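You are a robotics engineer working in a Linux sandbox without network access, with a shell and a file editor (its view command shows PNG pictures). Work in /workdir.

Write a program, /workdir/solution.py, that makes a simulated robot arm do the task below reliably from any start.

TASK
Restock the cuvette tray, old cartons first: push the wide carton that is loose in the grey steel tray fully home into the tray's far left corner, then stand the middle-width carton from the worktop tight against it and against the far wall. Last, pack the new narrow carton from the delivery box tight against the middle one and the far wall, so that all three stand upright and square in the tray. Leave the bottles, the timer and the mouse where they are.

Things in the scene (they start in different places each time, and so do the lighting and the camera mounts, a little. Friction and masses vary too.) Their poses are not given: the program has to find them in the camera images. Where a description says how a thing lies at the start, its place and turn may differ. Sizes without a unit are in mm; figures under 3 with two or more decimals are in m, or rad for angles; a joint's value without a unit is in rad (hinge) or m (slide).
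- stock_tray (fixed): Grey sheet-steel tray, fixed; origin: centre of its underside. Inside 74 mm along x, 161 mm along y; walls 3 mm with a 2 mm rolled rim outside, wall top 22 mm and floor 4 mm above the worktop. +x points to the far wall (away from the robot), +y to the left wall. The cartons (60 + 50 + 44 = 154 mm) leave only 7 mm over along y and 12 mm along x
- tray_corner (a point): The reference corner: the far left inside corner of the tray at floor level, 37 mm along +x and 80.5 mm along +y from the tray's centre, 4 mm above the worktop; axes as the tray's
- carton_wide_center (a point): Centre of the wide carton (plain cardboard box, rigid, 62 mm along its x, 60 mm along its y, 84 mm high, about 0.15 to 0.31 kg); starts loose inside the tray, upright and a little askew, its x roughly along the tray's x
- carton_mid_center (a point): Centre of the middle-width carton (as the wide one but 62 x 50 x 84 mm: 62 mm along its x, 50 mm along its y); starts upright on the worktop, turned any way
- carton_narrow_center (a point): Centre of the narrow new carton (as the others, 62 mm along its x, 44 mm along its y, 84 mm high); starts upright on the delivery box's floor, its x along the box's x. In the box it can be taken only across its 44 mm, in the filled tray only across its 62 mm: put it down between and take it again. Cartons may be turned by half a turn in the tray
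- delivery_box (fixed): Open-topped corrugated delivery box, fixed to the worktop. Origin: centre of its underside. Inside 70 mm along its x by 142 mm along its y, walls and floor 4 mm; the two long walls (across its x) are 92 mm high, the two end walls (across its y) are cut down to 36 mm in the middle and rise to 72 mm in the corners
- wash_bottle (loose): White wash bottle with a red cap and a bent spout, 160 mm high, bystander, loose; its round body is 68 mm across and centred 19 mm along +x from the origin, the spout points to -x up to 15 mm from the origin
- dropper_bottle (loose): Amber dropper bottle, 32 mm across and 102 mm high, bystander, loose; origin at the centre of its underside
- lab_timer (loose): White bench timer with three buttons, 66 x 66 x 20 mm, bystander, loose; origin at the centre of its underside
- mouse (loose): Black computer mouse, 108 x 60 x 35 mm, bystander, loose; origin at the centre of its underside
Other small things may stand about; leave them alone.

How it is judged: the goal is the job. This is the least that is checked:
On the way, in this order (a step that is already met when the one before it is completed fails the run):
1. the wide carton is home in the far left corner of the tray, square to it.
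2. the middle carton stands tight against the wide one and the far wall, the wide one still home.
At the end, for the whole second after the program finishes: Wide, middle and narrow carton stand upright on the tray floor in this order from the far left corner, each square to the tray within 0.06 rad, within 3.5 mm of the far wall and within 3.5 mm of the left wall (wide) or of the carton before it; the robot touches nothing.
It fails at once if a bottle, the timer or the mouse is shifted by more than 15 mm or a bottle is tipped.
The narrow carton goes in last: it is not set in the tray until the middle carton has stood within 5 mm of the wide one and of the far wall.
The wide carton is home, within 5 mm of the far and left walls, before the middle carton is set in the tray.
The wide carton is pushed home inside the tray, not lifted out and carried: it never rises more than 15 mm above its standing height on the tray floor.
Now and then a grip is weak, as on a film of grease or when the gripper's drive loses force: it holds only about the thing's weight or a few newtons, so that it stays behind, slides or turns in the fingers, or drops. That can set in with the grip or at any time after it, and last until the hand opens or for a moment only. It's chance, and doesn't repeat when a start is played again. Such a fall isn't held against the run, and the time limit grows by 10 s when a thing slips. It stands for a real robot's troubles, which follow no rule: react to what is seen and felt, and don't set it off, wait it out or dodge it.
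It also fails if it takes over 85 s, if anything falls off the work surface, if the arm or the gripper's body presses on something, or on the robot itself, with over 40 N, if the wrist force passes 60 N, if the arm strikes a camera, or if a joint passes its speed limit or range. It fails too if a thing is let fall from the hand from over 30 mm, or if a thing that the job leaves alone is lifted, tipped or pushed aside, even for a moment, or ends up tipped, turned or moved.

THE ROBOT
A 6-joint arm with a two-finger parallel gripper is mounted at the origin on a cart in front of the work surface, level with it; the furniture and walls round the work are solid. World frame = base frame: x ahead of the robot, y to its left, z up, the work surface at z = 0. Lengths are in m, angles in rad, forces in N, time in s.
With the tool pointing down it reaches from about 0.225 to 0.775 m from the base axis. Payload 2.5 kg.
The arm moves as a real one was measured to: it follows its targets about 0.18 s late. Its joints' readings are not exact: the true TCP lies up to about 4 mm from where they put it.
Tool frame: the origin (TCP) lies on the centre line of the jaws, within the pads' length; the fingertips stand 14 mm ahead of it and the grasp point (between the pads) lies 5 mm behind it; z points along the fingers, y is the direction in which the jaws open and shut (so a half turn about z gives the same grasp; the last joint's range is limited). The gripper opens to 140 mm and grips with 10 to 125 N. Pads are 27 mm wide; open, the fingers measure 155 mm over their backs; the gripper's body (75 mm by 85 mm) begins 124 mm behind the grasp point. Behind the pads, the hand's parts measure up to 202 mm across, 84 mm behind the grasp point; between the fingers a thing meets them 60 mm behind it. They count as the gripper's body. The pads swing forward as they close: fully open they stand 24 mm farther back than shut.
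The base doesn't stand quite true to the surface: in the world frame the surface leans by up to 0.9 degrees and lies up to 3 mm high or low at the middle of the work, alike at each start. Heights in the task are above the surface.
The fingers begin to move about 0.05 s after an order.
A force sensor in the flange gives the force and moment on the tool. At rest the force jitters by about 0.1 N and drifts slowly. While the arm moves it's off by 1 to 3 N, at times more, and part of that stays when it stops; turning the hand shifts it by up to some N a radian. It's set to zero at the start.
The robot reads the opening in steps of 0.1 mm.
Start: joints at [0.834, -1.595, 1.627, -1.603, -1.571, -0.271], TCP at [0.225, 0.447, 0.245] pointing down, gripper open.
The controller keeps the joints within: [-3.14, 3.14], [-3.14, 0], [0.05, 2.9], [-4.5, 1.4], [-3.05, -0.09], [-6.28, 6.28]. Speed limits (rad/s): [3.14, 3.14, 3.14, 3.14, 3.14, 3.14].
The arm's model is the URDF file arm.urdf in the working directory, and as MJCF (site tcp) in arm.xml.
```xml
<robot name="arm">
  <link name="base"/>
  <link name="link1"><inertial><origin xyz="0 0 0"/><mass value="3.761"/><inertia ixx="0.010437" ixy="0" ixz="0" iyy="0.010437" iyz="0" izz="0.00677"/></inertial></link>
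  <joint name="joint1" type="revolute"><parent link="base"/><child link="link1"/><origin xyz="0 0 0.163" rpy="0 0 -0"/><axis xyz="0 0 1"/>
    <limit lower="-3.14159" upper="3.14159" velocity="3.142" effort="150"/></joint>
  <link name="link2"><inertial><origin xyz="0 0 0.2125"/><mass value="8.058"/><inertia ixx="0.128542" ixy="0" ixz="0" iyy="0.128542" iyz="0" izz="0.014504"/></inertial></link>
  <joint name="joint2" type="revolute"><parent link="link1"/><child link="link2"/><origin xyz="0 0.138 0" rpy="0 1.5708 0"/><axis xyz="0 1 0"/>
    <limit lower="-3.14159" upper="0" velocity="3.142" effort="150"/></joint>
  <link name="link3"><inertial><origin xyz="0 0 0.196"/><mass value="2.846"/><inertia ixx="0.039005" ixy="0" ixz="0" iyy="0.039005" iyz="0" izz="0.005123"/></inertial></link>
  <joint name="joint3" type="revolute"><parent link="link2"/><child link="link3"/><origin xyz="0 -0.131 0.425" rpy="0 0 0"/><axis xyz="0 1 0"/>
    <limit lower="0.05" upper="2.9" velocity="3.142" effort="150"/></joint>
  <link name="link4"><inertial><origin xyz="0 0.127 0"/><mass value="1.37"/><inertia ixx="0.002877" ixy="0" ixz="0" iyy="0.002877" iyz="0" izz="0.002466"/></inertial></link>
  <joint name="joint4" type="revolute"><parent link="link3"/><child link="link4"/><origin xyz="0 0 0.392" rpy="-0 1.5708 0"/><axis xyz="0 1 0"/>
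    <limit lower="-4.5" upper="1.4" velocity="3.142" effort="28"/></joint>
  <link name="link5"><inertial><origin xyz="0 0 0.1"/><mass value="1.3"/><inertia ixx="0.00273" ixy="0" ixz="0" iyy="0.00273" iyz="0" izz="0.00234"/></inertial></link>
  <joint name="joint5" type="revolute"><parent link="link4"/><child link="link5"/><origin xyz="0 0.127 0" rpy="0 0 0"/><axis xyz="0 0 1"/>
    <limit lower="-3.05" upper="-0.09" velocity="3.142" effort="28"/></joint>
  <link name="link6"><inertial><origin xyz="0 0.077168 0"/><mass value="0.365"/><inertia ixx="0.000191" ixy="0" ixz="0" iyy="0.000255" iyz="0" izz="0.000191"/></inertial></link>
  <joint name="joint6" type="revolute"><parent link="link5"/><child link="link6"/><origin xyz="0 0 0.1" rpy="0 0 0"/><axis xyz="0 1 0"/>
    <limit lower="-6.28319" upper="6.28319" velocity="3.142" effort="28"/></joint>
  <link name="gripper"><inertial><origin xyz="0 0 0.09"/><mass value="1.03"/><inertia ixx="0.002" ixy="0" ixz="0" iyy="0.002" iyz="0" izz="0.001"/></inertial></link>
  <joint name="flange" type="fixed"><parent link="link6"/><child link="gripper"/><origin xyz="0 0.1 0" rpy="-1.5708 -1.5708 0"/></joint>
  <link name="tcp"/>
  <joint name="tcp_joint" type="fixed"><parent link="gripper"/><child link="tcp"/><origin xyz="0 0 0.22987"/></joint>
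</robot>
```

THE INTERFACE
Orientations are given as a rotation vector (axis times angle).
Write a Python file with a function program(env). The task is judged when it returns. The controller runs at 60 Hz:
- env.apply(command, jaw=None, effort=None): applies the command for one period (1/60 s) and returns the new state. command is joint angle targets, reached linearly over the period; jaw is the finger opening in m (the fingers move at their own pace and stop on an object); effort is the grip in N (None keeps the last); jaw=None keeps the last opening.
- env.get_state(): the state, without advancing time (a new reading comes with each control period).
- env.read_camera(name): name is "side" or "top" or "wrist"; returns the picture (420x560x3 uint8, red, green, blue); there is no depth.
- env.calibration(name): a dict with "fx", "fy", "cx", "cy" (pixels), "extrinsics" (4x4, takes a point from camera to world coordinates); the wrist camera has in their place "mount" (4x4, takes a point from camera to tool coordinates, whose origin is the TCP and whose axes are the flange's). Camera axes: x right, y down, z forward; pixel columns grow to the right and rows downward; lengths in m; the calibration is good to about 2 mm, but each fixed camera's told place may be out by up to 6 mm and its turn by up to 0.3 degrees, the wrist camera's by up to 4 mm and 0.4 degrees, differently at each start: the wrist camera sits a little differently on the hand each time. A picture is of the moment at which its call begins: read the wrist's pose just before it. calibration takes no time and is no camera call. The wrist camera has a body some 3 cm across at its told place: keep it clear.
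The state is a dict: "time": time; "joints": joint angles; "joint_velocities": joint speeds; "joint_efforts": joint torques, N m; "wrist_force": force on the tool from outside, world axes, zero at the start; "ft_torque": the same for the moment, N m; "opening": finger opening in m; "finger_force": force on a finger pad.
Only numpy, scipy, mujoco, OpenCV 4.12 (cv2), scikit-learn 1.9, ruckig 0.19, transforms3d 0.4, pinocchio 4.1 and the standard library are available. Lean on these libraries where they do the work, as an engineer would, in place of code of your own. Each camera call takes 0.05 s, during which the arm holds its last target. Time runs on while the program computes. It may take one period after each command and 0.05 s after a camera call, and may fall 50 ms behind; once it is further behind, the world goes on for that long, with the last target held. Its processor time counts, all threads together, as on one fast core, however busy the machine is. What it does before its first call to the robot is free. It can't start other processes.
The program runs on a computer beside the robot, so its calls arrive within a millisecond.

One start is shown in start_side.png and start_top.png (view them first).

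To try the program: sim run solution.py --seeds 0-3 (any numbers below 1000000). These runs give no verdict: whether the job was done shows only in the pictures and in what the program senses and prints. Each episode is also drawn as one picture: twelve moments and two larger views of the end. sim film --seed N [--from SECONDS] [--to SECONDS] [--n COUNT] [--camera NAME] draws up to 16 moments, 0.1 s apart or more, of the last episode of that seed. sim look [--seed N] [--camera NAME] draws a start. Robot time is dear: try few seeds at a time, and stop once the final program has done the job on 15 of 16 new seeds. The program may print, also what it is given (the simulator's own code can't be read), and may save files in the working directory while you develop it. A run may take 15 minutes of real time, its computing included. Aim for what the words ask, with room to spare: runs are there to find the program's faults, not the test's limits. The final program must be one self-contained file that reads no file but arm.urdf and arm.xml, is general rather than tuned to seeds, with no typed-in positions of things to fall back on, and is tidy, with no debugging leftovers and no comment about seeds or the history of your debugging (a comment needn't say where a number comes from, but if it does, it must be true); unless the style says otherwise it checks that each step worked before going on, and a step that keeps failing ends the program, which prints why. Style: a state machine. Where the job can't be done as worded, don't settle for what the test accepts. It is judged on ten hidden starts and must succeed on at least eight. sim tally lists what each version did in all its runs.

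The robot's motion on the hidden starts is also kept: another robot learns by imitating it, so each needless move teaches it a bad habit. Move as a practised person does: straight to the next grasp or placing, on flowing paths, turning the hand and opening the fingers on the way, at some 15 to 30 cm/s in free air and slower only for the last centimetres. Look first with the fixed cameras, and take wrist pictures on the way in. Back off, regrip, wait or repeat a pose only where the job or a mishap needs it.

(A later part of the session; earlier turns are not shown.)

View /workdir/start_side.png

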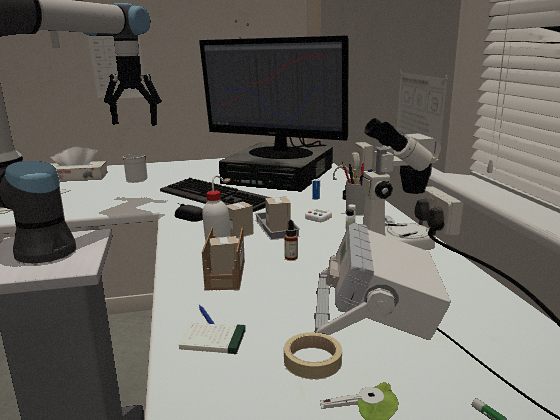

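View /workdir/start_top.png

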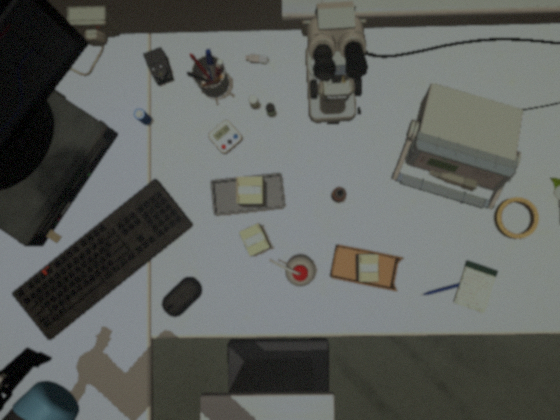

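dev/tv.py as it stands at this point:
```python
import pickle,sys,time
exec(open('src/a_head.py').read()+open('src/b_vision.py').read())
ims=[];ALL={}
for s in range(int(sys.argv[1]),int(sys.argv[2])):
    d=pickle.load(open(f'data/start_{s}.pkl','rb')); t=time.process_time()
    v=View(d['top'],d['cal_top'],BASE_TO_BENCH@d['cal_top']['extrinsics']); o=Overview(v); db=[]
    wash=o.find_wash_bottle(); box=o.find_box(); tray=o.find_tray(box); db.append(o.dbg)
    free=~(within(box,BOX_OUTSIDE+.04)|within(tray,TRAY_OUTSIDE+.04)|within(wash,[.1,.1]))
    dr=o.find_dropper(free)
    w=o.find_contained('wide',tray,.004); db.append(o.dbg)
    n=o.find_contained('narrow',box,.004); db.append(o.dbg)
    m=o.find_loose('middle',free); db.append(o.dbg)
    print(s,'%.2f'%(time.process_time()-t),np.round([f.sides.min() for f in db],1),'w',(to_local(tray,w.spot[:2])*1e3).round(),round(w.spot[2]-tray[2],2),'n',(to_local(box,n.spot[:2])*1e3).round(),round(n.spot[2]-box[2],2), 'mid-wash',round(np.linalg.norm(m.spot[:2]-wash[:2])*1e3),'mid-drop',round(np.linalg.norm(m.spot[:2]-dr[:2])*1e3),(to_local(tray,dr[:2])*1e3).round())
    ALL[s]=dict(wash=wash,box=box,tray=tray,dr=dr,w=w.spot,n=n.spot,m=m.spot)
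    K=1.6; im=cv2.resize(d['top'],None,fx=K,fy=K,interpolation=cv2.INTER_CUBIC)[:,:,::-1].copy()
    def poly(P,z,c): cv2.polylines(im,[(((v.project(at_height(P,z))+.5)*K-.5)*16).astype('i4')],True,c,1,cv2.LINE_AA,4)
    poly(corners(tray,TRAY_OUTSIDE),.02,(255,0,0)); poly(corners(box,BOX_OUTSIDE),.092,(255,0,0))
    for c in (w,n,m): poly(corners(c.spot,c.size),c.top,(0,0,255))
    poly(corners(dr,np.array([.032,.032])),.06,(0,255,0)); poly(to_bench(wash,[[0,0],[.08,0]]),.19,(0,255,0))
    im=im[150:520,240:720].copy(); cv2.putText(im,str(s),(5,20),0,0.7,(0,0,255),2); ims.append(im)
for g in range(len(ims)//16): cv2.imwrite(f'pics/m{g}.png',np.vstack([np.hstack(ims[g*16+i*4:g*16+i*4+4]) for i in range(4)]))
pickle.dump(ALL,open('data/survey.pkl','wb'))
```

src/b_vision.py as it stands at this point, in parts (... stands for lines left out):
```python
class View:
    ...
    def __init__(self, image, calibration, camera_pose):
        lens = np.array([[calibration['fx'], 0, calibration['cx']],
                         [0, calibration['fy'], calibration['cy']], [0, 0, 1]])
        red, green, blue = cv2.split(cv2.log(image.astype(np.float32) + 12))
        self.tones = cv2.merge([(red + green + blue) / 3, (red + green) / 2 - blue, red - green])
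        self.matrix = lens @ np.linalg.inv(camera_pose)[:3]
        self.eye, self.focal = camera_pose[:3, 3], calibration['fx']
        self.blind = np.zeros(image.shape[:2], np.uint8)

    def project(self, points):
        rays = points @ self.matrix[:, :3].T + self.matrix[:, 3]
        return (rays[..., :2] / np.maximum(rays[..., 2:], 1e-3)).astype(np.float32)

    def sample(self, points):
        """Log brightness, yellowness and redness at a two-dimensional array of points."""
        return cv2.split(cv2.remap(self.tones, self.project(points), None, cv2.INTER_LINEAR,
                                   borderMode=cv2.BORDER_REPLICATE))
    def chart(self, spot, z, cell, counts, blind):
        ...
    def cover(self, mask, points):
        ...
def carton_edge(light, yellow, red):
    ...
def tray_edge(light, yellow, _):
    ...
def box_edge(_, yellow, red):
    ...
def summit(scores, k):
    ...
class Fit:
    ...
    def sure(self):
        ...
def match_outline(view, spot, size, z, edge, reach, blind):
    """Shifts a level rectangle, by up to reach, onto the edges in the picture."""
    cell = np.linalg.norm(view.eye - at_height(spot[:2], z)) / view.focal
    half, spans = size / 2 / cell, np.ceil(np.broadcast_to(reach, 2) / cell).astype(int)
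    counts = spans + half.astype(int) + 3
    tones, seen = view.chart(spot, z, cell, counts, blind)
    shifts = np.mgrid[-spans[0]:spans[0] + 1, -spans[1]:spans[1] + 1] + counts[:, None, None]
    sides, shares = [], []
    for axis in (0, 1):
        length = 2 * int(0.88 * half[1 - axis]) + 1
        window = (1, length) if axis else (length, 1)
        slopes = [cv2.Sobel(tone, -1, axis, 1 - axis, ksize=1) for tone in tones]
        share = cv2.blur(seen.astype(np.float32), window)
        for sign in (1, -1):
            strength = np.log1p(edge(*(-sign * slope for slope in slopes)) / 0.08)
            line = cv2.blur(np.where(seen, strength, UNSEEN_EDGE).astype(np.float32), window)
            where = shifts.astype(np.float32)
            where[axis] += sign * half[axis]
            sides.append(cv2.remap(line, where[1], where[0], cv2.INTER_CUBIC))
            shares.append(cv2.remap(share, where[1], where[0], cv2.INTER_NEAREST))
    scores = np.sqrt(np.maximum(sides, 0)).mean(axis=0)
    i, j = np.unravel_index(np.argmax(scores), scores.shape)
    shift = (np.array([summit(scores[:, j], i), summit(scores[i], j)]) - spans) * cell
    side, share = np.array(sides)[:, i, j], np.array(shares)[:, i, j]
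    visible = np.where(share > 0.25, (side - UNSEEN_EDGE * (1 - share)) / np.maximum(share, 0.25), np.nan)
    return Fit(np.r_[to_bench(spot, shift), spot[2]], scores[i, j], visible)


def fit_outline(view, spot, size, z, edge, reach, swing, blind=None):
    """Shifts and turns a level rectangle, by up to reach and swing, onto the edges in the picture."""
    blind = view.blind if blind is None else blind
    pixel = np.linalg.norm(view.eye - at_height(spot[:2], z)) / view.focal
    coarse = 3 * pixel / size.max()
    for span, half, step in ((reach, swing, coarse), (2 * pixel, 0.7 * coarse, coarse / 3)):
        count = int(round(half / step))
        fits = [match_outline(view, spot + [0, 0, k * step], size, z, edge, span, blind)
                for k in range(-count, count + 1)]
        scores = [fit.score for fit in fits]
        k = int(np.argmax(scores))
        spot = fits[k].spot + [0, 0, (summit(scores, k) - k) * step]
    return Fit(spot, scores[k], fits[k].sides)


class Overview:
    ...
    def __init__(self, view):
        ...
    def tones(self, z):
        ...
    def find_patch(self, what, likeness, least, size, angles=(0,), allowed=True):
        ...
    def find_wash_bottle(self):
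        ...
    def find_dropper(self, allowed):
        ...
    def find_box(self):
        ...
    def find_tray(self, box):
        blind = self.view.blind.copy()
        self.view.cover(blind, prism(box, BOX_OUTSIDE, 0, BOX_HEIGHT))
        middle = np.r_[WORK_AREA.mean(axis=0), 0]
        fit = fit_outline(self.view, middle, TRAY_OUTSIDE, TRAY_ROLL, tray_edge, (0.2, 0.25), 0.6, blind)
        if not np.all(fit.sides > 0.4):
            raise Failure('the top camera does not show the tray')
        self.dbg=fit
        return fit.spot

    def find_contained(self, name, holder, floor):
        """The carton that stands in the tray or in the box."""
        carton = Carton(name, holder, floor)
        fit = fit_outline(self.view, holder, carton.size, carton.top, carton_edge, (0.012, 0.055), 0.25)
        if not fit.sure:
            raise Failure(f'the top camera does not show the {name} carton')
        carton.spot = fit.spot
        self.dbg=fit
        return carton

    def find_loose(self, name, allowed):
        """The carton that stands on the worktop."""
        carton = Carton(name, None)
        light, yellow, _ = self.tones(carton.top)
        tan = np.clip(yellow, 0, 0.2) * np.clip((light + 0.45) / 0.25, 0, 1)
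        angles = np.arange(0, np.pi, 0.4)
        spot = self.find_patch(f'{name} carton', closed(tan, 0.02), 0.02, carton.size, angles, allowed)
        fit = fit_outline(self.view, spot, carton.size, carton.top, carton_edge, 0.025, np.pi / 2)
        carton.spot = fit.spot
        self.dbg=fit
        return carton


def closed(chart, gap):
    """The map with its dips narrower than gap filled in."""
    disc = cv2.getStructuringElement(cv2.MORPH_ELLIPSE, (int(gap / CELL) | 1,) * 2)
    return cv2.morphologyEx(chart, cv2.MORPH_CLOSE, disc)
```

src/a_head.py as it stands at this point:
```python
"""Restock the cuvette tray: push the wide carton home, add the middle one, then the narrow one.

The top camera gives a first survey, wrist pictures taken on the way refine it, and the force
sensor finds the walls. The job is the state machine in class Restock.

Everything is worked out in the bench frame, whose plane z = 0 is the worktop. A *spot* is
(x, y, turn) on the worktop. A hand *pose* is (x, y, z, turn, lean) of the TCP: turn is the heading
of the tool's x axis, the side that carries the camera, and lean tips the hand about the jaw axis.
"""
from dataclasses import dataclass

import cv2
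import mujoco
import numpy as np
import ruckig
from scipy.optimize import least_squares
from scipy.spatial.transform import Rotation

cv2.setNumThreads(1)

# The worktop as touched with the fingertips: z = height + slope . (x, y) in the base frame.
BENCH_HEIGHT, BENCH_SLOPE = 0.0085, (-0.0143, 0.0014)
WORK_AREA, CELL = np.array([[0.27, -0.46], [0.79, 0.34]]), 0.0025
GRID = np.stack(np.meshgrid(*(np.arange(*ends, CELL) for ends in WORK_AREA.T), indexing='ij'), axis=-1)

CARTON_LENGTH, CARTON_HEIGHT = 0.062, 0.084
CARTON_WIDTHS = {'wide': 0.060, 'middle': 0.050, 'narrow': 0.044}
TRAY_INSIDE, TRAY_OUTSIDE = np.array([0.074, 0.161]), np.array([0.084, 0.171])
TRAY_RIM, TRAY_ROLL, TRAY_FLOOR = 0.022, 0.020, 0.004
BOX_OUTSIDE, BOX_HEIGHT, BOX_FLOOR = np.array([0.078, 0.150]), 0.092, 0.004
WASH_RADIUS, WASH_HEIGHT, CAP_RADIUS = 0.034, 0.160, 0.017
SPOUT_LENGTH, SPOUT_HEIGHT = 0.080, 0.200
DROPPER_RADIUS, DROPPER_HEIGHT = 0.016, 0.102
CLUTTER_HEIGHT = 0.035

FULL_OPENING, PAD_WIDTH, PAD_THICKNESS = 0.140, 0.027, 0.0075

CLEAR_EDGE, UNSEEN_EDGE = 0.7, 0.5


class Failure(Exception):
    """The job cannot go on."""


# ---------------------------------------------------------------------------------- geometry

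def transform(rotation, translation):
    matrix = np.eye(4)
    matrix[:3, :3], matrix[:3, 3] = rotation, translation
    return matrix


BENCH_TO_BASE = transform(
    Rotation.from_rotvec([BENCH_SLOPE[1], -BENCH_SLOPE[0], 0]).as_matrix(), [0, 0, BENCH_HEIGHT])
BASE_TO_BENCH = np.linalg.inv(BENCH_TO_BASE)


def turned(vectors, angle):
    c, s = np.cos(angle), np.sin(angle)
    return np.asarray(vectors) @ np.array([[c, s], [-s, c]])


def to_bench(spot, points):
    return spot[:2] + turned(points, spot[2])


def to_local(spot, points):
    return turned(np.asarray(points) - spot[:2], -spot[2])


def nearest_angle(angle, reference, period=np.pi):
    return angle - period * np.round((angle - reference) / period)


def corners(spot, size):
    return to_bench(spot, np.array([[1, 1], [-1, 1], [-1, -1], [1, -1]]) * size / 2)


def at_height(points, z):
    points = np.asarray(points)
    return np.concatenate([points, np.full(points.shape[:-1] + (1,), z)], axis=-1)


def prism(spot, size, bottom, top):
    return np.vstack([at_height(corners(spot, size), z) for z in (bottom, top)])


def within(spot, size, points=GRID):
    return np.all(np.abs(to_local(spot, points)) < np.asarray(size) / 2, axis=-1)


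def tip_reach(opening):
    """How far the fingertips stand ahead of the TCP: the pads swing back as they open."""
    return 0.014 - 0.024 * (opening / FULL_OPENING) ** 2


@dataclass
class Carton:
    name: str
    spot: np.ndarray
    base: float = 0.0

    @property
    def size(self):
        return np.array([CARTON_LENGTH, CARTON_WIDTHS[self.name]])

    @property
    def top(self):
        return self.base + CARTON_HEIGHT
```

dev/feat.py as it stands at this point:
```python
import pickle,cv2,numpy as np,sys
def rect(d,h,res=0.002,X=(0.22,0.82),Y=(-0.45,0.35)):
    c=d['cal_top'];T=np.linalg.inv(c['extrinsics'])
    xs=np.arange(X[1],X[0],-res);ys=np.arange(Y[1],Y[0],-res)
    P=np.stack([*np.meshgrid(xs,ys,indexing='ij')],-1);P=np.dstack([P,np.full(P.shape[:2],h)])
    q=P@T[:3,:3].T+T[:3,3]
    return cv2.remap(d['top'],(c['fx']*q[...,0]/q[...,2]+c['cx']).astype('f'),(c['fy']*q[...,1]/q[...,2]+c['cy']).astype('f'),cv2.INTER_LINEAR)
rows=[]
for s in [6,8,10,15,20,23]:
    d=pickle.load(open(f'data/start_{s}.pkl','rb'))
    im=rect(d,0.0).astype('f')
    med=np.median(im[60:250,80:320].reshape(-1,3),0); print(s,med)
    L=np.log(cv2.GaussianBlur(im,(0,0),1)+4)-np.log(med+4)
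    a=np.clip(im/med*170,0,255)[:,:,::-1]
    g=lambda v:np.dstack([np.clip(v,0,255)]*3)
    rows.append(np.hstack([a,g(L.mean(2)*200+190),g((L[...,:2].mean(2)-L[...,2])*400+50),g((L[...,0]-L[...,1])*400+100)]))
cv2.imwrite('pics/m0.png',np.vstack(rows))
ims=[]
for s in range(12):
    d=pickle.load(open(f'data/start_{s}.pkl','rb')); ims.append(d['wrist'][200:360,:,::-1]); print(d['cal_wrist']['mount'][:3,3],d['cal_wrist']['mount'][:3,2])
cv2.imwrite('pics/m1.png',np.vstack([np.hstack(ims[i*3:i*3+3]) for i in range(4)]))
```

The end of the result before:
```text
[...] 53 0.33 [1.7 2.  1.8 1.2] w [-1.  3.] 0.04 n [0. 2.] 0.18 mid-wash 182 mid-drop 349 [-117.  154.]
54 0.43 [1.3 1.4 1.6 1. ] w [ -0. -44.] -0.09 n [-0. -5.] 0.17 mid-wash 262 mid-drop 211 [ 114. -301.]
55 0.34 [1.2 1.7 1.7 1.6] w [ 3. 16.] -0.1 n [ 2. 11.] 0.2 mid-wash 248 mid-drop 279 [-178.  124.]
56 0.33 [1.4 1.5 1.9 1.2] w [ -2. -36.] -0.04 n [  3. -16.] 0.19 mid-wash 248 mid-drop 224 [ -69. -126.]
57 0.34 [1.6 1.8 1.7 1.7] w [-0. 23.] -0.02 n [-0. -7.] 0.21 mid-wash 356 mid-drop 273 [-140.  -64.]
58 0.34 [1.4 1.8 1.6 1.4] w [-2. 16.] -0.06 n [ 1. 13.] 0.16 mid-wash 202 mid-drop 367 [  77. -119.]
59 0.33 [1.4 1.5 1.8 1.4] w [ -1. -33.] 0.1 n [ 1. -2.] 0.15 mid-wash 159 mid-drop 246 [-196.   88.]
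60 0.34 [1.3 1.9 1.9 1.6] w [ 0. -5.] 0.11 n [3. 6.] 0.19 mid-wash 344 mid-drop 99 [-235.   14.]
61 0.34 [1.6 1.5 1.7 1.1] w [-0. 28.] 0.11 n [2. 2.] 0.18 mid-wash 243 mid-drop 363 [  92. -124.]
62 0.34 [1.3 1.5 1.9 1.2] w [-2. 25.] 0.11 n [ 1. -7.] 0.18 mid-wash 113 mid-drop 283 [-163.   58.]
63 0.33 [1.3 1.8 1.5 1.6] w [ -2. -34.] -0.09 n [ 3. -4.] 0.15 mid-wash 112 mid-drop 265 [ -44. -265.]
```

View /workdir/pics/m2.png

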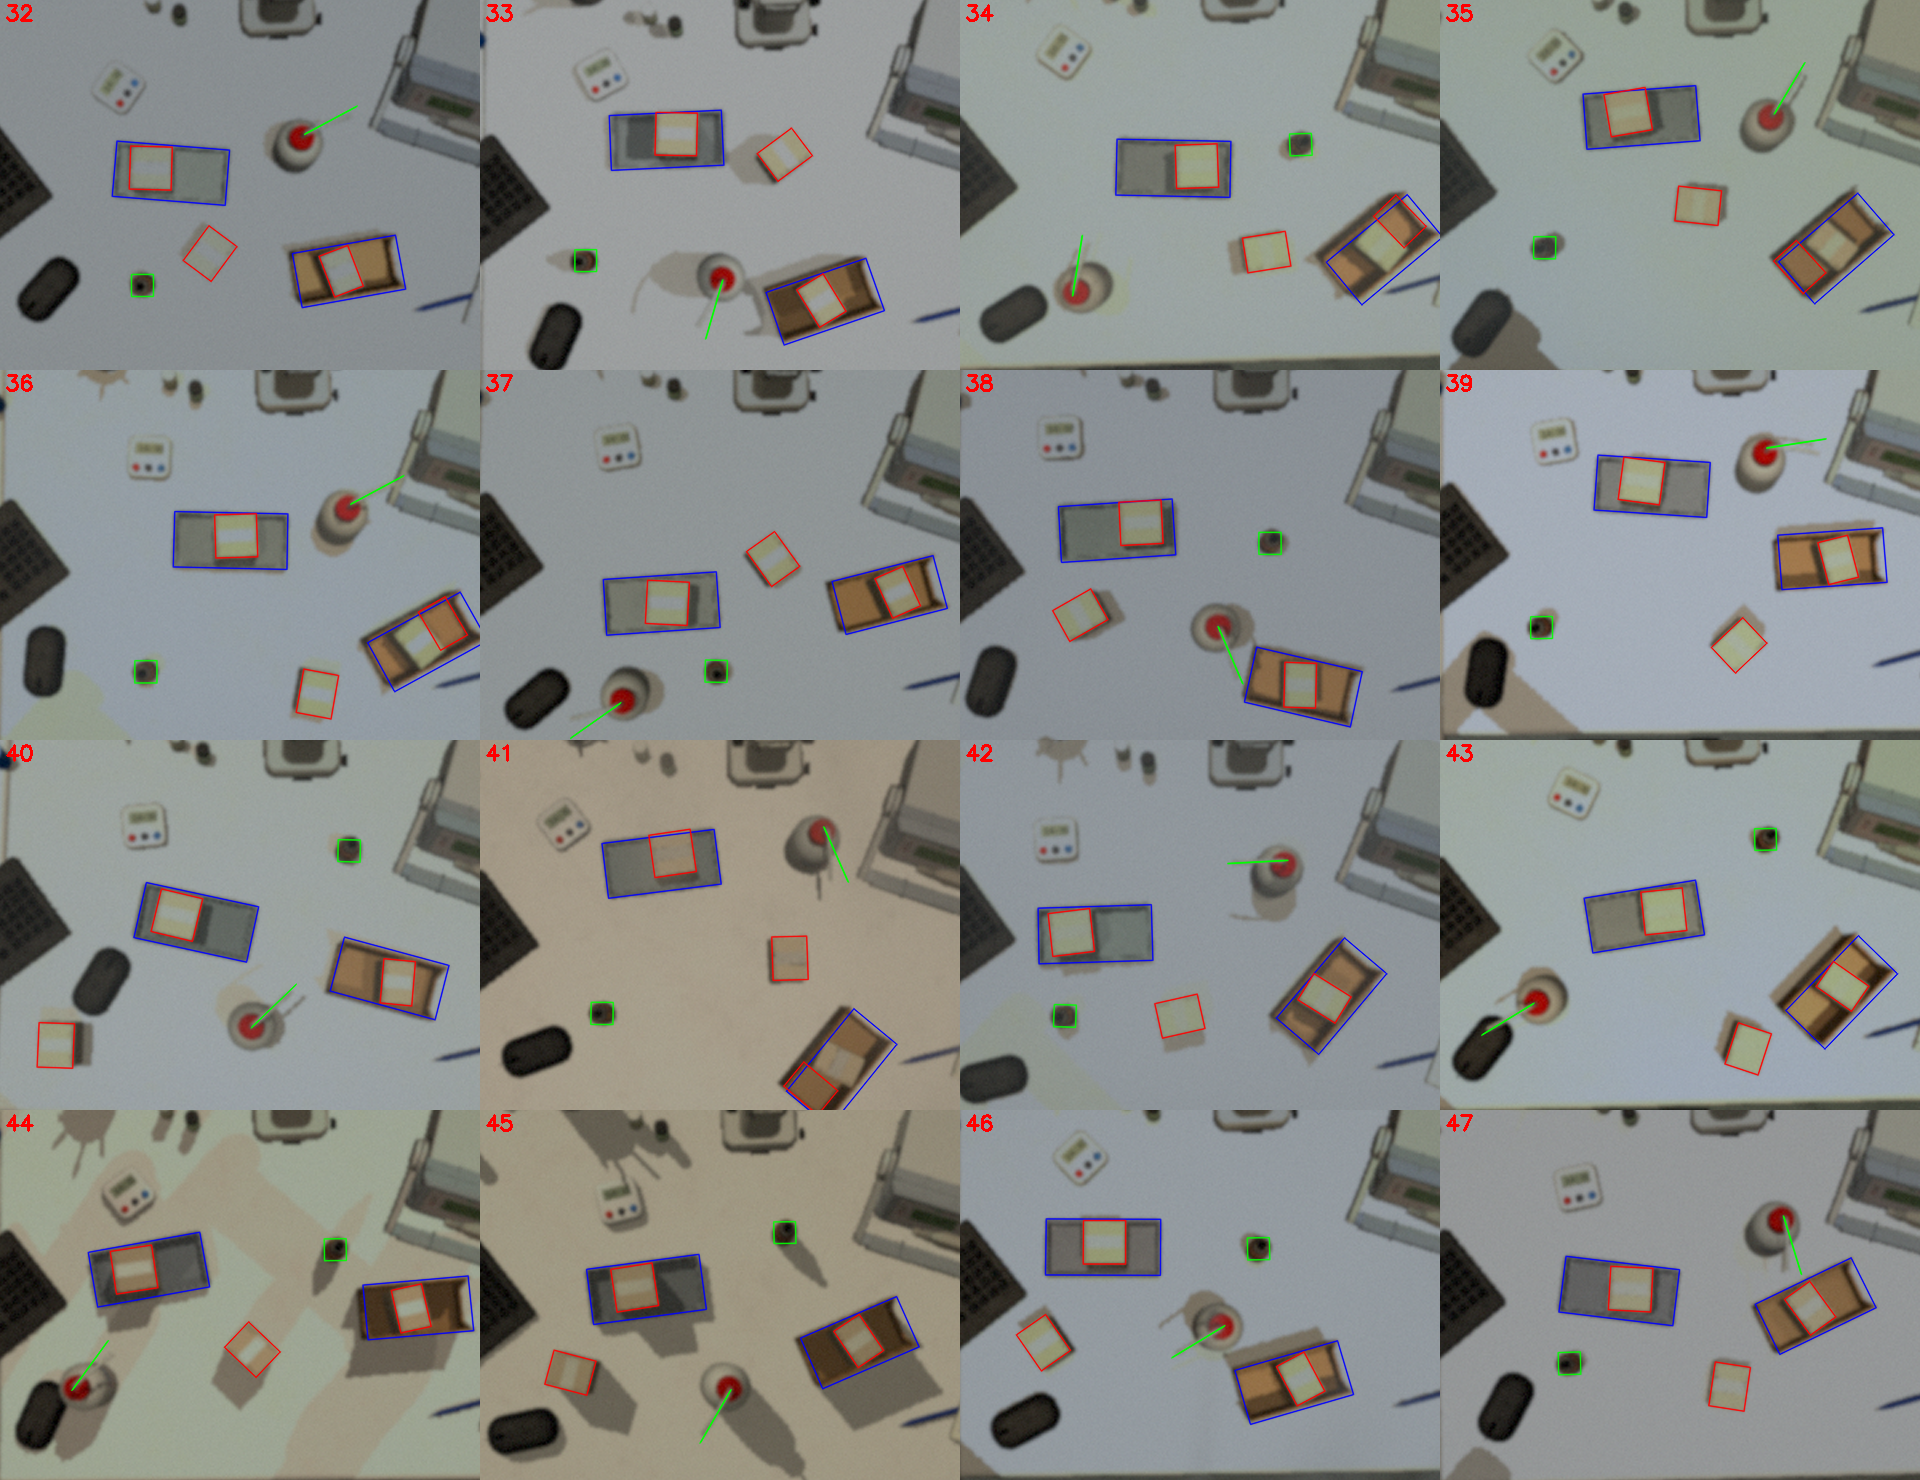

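```bash
cd /workdir; python - <<'E'
s=open('src/b_vision.py').read()
a=s.index('    def find_contained'); b=s.index('    def find_loose')
s=s[:a]+'''    def find_contained(self, name, holder, floor):
        """The carton that stands in the tray or in the box: its top is the brightest thing there."""
        carton = Carton(name, None, floor)
        light, yellow, red = self.tones(carton.top)
        pale = np.minimum(light, 0) + 0.5 * np.clip(yellow, 0, 0.2) - np.maximum(red - 0.1, 0)
        spot = self.find_patch(f'{name} carton', pale, 0.05, carton.size,
                               holder[2] + np.linspace(-0.2, 0.2, 5), within(holder, [0.04, 0.115]))
        carton.spot = fit_outline(self.view, spot, carton.size, carton.top, carton_edge, 0.008, 0.15).spot
        return carton

'''+s[b:]
s=s.replace("        self.dbg=fit\n","").replace("if not np.all(fit.sides > 0.4):","if not fit.sure:")
s=s.replace('''        carton.spot = fit.spot
        return carton


def closed''','''        carton.spot = fit.spot
        return carton

    def clutter(self):
        """Where anything dark or with an outline lies on the worktop."""
        tones = self.tones(0.01)
        slope = sum(np.hypot(cv2.Sobel(t, -1, 1, 0, ksize=1), cv2.Sobel(t, -1, 0, 1, ksize=1)) for t in tones)
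        return closed(((slope > 0.12) | (tones[0] < -0.7)).astype(np.uint8), 0.03) > 0


def true_mount(image, calibration, opening):
    """The wrist camera's mount, corrected so that the fingertips appear where they are."""
    told = np.array(calibration['mount'])
    tip = tip_reach(opening)
    marks = [(np.array([x, side * (opening / 2 + y), tip]), np.array(outward))
             for side in (1, -1)
             for x, y, outward in ((0.004, 0, (0, -side, 0)), (PAD_WIDTH / 2, PAD_THICKNESS / 2, (1, 0, 0)))]
    offsets = np.arange(-0.009, 0.009, 0.0005)
    grey = image.mean(axis=2, dtype=np.float32)
    view = View(image, calibration, told)

    def moved(change):
        return told @ transform(Rotation.from_rotvec(change[3:]).as_matrix(), change[:3])

    def misses(change, sightings):
        view.aim(moved(change))
        return np.r_[[(view.project(point) - pixel) @ way / 0.3 for point, pixel, way in sightings],
                     change[:3] / 0.002, change[3:] / 0.004]

    change = np.zeros(6)
    for used in (marks[::2], marks):
        view.aim(moved(change))
        sightings = []
        for point, outward in used:
            pixels = view.project(point + np.outer(offsets, outward))
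            rise = np.gradient(cv2.remap(grey, pixels[None], None, cv2.INTER_LINEAR)[0])
            k = int(np.argmax(rise))
            if rise[k] > 8:
                step = pixels[1] - pixels[0]
                sightings.append((point, pixels[k] + (summit(rise, k) - k) * step, step / np.linalg.norm(step)))
        change = least_squares(misses, change, args=(sightings,), jac=lambda c, s: approx_fprime(c, misses, 1e-4, s)).x
    return moved(change)


def closed''')
s=s.replace('''        lens = np.array([[calibration['fx'], 0, calibration['cx']],
                         [0, calibration['fy'], calibration['cy']], [0, 0, 1]])
''','''        self.lens = np.array([[calibration['fx'], 0, calibration['cx']],
                              [0, calibration['fy'], calibration['cy']], [0, 0, 1]])
''').replace('''        self.matrix = lens @ np.linalg.inv(camera_pose)[:3]
        self.eye, self.focal = camera_pose[:3, 3], calibration['fx']
        self.blind = np.zeros(image.shape[:2], np.uint8)
''','''        self.blind = np.zeros(image.shape[:2], np.uint8)
        self.aim(camera_pose)

    def aim(self, camera_pose):
        self.matrix = self.lens @ np.linalg.inv(camera_pose)[:3]
        self.eye = camera_pose[:3, 3]

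    def pixel_size(self, spot, z):
        return np.linalg.norm(self.eye - at_height(spot[:2], z)) / self.lens[0, 0]
''').replace("np.linalg.norm(view.eye - at_height(spot[:2], z)) / view.focal","view.pixel_size(spot, z)")
open('src/b_vision.py','w').write(s)
s=open('src/a_head.py').read()
s=s.replace("import least_squares","import approx_fprime, least_squares\nfrom scipy.signal import lfilter")
s=s.replace('''@dataclass
class Carton''','''def tool_matrix(pose):
    rotation = Rotation.from_euler('ZYX', [pose[3], pose[4], np.pi]).as_matrix()
    return transform(rotation, pose[:3])


def hand_parts(opening):
    """The hand as convex bodies in the tool frame, each a bar between two cross sections."""
    pad, tip = opening / 2, tip_reach(opening)
    bars = [  # each end: half width, inner y, outer y, z
        ((0.0135, pad, pad + 0.008, tip), (0.0135, pad, pad + 0.014, tip - 0.062)),
        ((0.0135, pad, pad + 0.022, tip - 0.062), (0.0160, pad, pad + 0.034, tip - 0.078)),
        ((0.0160, pad + 0.018, pad + 0.034, tip - 0.078), (0.0160, 0.040, 0.064, -0.145)),
        ((0.0190, pad, pad + 0.014, tip - 0.072), (0.0190, 0.005, 0.020, -0.150)),
        ((0.0380, 0, 0.043, -0.129), (0.0380, 0, 0.043, -0.160)),
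    ]
    return [np.array([[x, side * y, z] for half, *ys, z in bar for x in (-half, half) for y in ys])
            for bar in bars for side in (1, -1)]


@dataclass
class Carton''')
open('src/a_head.py','w').write(s)
E
cat > dev/tw.py <<'E'
import pickle,sys,time
exec(open('src/a_head.py').read()+open('src/b_vision.py').read())
np.set_printoptions(precision=2,suppress=True,linewidth=200)
S=pickle.load(open('data/survey.pkl','rb'))
rows=[]
for s in (6,8,20):
    log,pics=pickle.load(open(f'data/e1_{s}.pkl','rb'))
    t=time.process_time(); M=true_mount(pics[1][1],pics[1][2],pics[1][4]['opening']); print('mount',(M-pics[1][2]['mount'])[:3,3]*1e3,time.process_time()-t)
    ims=[]
    for n,im,cal,T,st in pics[2:]:
        t=time.process_time()
        T=BASE_TO_BENCH@T; v=View(im,cal,T@M); out=im[:,:,::-1].copy()
        for p in hand_parts(st['opening']):
            P=p@T[:3,:3].T+T[:3,3]; v.cover(v.blind,P); cv2.polylines(out,[cv2.convexHull(v.project(P).round().astype('i4'))],True,(0,255,0),1)
        for k,size,z,e in (('tray',TRAY_OUTSIDE,.02,tray_edge),('w',np.array([.062,.06]),.088,carton_edge),('m',np.array([.062,.05]),.084,carton_edge),('n',np.array([.062,.044]),.088,carton_edge)):
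            t=time.process_time();f=fit_outline(v,S[s][k],size,z,e,.018,.06 if k=='tray' else .15);t=time.process_time()-t
            if f.sure:
                print(s,k,(f.spot-S[s][k])*[1e3,1e3,57.3],f.sides,round(t*1e3))
                cv2.polylines(out,[(v.project(at_height(corners(f.spot,size),z))*16).astype('i4')],True,(0,0,255),1,cv2.LINE_AA,4)
        ims.append(out)
    rows.append(np.hstack(ims))
cv2.imwrite('pics/m0.png',np.vstack(rows))
E
sed -i 's/; db.append(o.dbg)//; s/np.round(\[f.sides.min() for f in db\],1),//' dev/tv.py; python dev/tv.py 0 64 | cut -c1-55 | paste - - ; python dev/tw.py | sort -s -k1,2
```

View /workdir/pics/m0.png

```text
0 0.46 w [ 0. 23.] 0.06 n [  1. -15.] 0.14 mid-wash 343	1 0.42 w [ -0. -16.] -0.04 n [1. 7.] 0.16 mid-wash 332 
2 0.38 w [-0. 11.] -0.11 n [3. 4.] 0.2 mid-wash 265 mid	3 0.37 w [ -1. -13.] -0.09 n [1. 1.] 0.22 mid-wash 320 
4 0.41 w [  1. -16.] -0.08 n [2. 7.] 0.17 mid-wash 202 	5 0.36 w [ -1. -17.] -0.12 n [ 1. 10.] 0.22 mid-wash 22
6 0.40 w [-0. -3.] 0.02 n [-1. 11.] 0.16 mid-wash 270 m	7 0.38 w [-1. 19.] 0.09 n [ 2. -4.] 0.18 mid-wash 437 m
8 0.38 w [  2. -16.] -0.04 n [ -2. -11.] 0.17 mid-wash 	9 0.36 w [  2. -22.] 0.02 n [4. 7.] 0.2 mid-wash 198 mi
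10 0.37 w [ -2. -36.] 0.08 n [-0.  5.] 0.22 mid-wash 12	11 0.35 w [ 0. 24.] -0.09 n [-0. -8.] 0.2 mid-wash 290 
12 0.35 w [1. 5.] -0.05 n [ 2. -8.] 0.2 mid-wash 248 mi	13 0.35 w [-0. -5.] 0.11 n [  3. -12.] 0.19 mid-wash 23
14 0.35 w [-1. -5.] 0.05 n [-4.  5.] 0.19 mid-wash 432 	15 0.36 w [ -0. -34.] -0.05 n [-1. 12.] 0.22 mid-wash 3
16 0.35 w [-2. 25.] -0.08 n [2. 2.] 0.16 mid-wash 150 m	17 0.37 w [  1. -16.] 0.02 n [ 2. 11.] 0.15 mid-wash 22
18 0.36 w [-0. -3.] 0.02 n [2. 9.] 0.15 mid-wash 132 mi	19 0.36 w [-1.  7.] 0.01 n [-3.  2.] 0.19 mid-wash 305 
20 0.36 w [ -2. -41.] 0.11 n [  4. -16.] 0.2 mid-wash 2	21 0.43 w [  0. -28.] -0.13 n [-1. -6.] 0.15 mid-wash 1
22 0.39 w [-1. 27.] 0.09 n [ 2. -6.] 0.22 mid-wash 259 	23 0.36 w [-2. 13.] -0.04 n [5. 6.] 0.19 mid-wash 463 m
24 0.36 w [-1. 21.] 0.01 n [ 3. -4.] 0.19 mid-wash 295 	25 0.36 w [ -3. -29.] 0.02 n [4. 6.] 0.19 mid-wash 194 
26 0.37 w [ -3. -25.] 0.06 n [-1. 11.] 0.18 mid-wash 34	27 0.36 w [-2. 20.] 0.07 n [ 2. -2.] 0.19 mid-wash 202 
28 0.38 w [ -2. -20.] 0.1 n [  3. -12.] 0.17 mid-wash 2	29 0.40 w [-1. 27.] -0.09 n [3. 1.] 0.18 mid-wash 331 m
30 0.36 w [-1. 24.] 0.12 n [  3. -10.] 0.17 mid-wash 27	31 0.36 w [  5. -44.] -0.06 n [ 4. -8.] 0.16 mid-wash 2
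32 0.40 w [ 0. 26.] 0.04 n [ 2. 10.] 0.19 mid-wash 203 	33 0.36 w [  0. -18.] -0.06 n [3. 4.] 0.22 mid-wash 198
34 0.36 w [ -0. -34.] 0.06 n [6. 0.] 0.17 mid-wash 269 	35 0.36 w [-0. 18.] 0.1 n [6. 1.] 0.15 mid-wash 152 mid
36 0.39 w [ 0. -8.] 0.06 n [ 4. 10.] 0.17 mid-wash 259 	37 0.36 w [ -0. -11.] -0.12 n [  1. -13.] 0.16 mid-wash
38 0.37 w [  1. -41.] -0.01 n [1. 4.] 0.2 mid-wash 193 	39 0.35 w [-2. 14.] -0.06 n [-2. -9.] 0.18 mid-wash 268
40 0.37 w [-1. 25.] -0.02 n [ -2. -13.] 0.17 mid-wash 2	41 0.37 w [  3. -19.] 0.02 n [ 6. -2.] 0.22 mid-wash 17
42 0.37 w [-2. 28.] 0.09 n [5. 9.] 0.17 mid-wash 252 mi	43 0.36 w [ -1. -29.] -0.04 n [ 4. -7.] 0.17 mid-wash 3
44 0.36 w [-3. 16.] -0.03 n [0. 9.] 0.13 mid-wash 245 m	45 0.36 w [-1. 13.] 0.02 n [ 2. -0.] 0.18 mid-wash 226 
46 0.36 w [-1. -7.] 0.01 n [  2. -11.] 0.2 mid-wash 251	47 0.37 w [  1. -21.] 0.07 n [1. 8.] 0.17 mid-wash 235 
48 0.37 w [ 1. 18.] 0.02 n [-3. -6.] 0.16 mid-wash 297 	49 0.38 w [ -2. -44.] 0.11 n [3. 4.] 0.2 mid-wash 355 m
50 0.37 w [-1. -6.] 0.06 n [4. 4.] 0.18 mid-wash 319 mi	51 0.37 w [ -3. -17.] 0.01 n [0. 6.] 0.21 mid-wash 169 
52 0.41 w [-2. 27.] -0.1 n [  3. -16.] 0.16 mid-wash 24	53 0.37 w [-1.  3.] 0.04 n [0. 2.] 0.18 mid-wash 182 mi
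54 0.36 w [ -0. -44.] -0.09 n [-0. -4.] 0.17 mid-wash 2	55 0.37 w [ 3. 16.] -0.1 n [ 2. 11.] 0.2 mid-wash 248 m
56 0.36 w [ -2. -36.] -0.04 n [  3. -16.] 0.19 mid-wash	57 0.36 w [-0. 23.] -0.02 n [-0. -7.] 0.21 mid-wash 356
58 0.36 w [-2. 16.] -0.07 n [ 1. 13.] 0.17 mid-wash 202	59 0.36 w [ -1. -33.] 0.1 n [ 1. -2.] 0.15 mid-wash 159
60 0.37 w [ 0. -5.] 0.11 n [3. 6.] 0.19 mid-wash 344 mi	61 0.37 w [-0. 28.] 0.11 n [2. 2.] 0.18 mid-wash 243 mi
62 0.37 w [-2. 25.] 0.11 n [ 1. -7.] 0.18 mid-wash 113 	63 0.36 w [ -2. -34.] -0.1 n [ 3. -4.] 0.17 mid-wash 11
20 m [-1.54  6.98  0.43] [2.69 1.83  nan 2.59] 4
20 m [ 0.07 10.13 -0.51] [2.07 1.85 1.83 2.5 ] 5
20 n [-1.29 10.54  0.22] [2.53 2.96 2.65 3.06] 5
20 tray [-4.86  9.39  0.45] [1.75 1.42 2.35  nan] 7
20 tray [-0.95  8.85 -1.48] [1.92 1.52 2.06 0.13] 7
20 tray [ 3.59 12.75  0.63] [0.83 1.68 1.13 1.79] 7
20 w [-4.33  5.42  0.01] [1.73  nan 2.52  nan] 4
20 w [-0.36  6.93  0.12] [2.81 2.44 2.54 2.07] 5
20 w [0.93 9.29 0.21] [2.26 1.92 2.97 2.92] 5
6 m [-3.97  1.74 -0.64] [2.48  nan 2.78 2.31] 4
6 m [-3.05  0.48 -0.52] [2.57 2.43 3.08 2.41] 5
6 n [-3.29  0.58  1.98] [2.99 3.32 2.87  nan] 4
6 n [-2.55  2.43  0.65] [3.34 3.01 2.8  2.55] 5
6 tray [-3.42  6.11  1.03] [1.25 1.82 1.65 2.2 ] 8
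6 tray [-4.71 -0.48 -0.57] [1.72 1.99 2.23 1.65] 7
6 tray [-3.62  2.04 -0.58] [1.95 2.05 2.91 3.05] 7
6 w [-1.78  1.76 -0.69] [2.2  2.7  2.96 2.51] 5
6 w [-0.88  0.54 -0.82] [2.24 2.45 2.81 2.29] 5
6 w [ 0.24  3.57 -0.47] [2.8  2.7  2.82 3.11] 5
8 m [-1.92  0.63 -0.2 ] [2.97 2.53  nan 3.  ] 5
8 m [-2.39  0.36 -0.31] [2.67 2.46 2.09 2.91] 5
8 m [-0.55  0.71  0.08] [1.97 2.99 2.78 2.22] 5
8 n [-2.35  1.92  0.32] [3.31 3.26 2.99 3.18] 5
8 tray [-5.    3.09  0.15] [1.04 2.07 1.75 1.89] 8
8 tray [-5.52  3.18  0.43] [1.37 1.32 0.98 1.96] 8
8 tray [-3.98 -2.84 -0.95] [1.15 2.38 1.86 1.27] 7
8 w [-2.8   0.62 -0.69] [2.4  2.7  2.78 3.04] 5
8 w [-2.66 -0.1   0.24] [2.43 2.25 2.97 2.15] 5
8 w [-1.64 -0.35 -0.54] [2.52 3.14 2.4  2.91] 6
mount [ 1.68 -0.4  -1.06] 0.02011440100000006
mount [ 1.01  0.91 -0.06] 0.018848607000000017
mount [ 2.19 -2.26 -3.86] 0.015026463000000101
```

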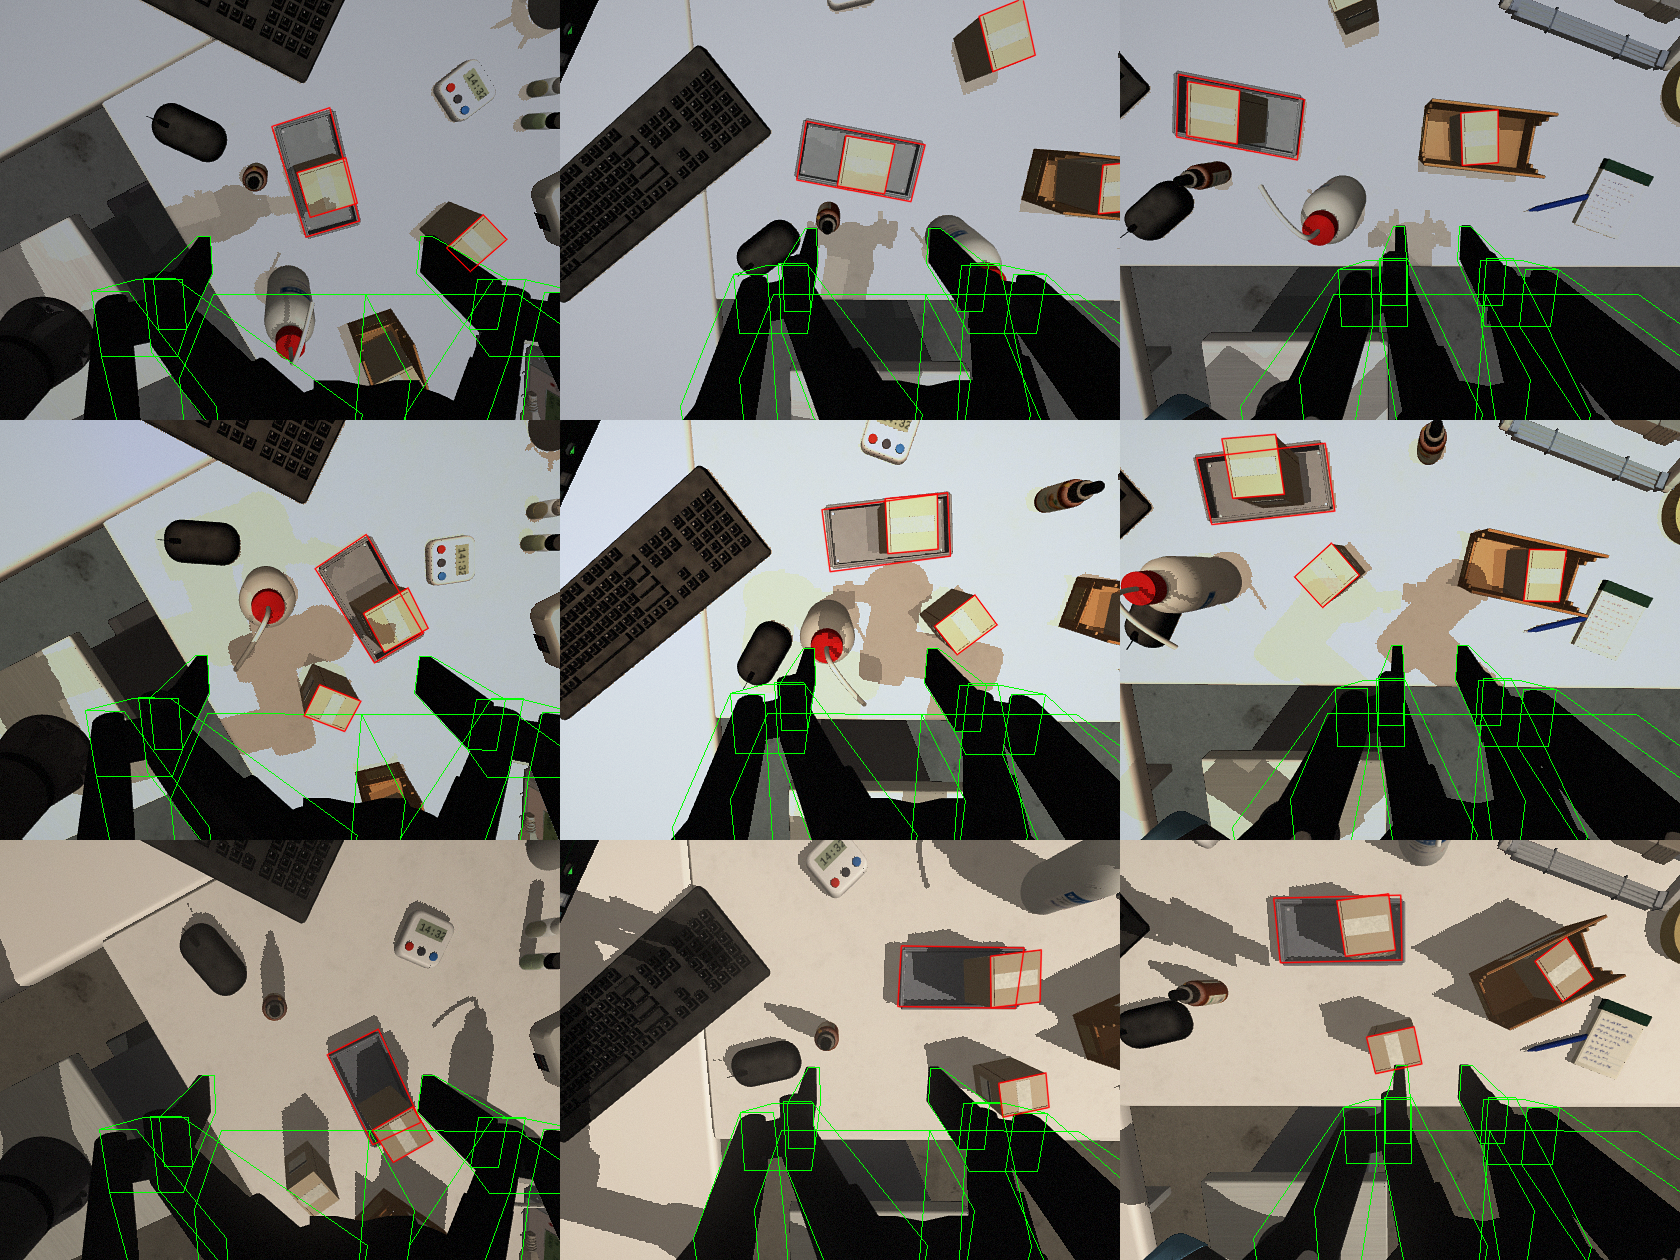

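```bash
cd /workdir; cat > dev/tw2.py <<'E'
import pickle,sys,time
exec(open('src/a_head.py').read()+open('src/b_vision.py').read())
np.set_printoptions(precision=1,suppress=True,linewidth=200)
S=pickle.load(open('data/survey.pkl','rb'))
ims=[]
for s in (6,8,20):
    log,pics=pickle.load(open(f'data/e1_{s}.pkl','rb'))
    M=true_mount(pics[1][1],pics[1][2],pics[1][4]['opening'])
    row=[]
    for n,im,cal,T,st in pics[2:]:
        T=BASE_TO_BENCH@T; v=View(im,cal,T@M)
        f=fit_outline(v,S[s]['tray'],TRAY_OUTSIDE,.02,tray_edge,.018,.06)
        g=np.stack(np.meshgrid(np.arange(.055,-.055,-.00033),np.arange(.1,-.1,-.00033),indexing='ij'),-1)
        o=cv2.remap(im,v.project(at_height(to_bench(f.spot,g),.02)),None,cv2.INTER_LINEAR)[:,:,::-1].copy()
        for sz in (TRAY_OUTSIDE,TRAY_INSIDE):
            a=((np.array([.055,.1])-sz/2)/.00033)[::-1].astype(int);b=((np.array([.055,.1])+sz/2)/.00033)[::-1].astype(int)
            for p in ([a[0],a[1]],[a[0],b[1]],[b[0],a[1]],[b[0],b[1]]): cv2.drawMarker(o,p,(0,0,255),cv2.MARKER_CROSS,40)
        row.append(o)
    ims.append(np.hstack(row))
cv2.imwrite('pics/m0.png',np.vstack(ims))
log,pics=pickle.load(open('data/e1_8.pkl','rb')); g=pics[4][1].mean(2)
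for u in (5,40,80,120,160,200,320,440,480,520,555):
    p=-np.diff(g[250:280,u-2:u+3].mean(1));k=p.argmax();print(u,round(250+summit(p,k),2))
E
python dev/tw2.py
```

View /workdir/pics/m0.png

```text
5 262.91
40 262.96
80 262.95
120 263.95
160 263.96
200 264.69
320 264.93
440 266.95
480 266.97
520 267.14
555 267.96
```

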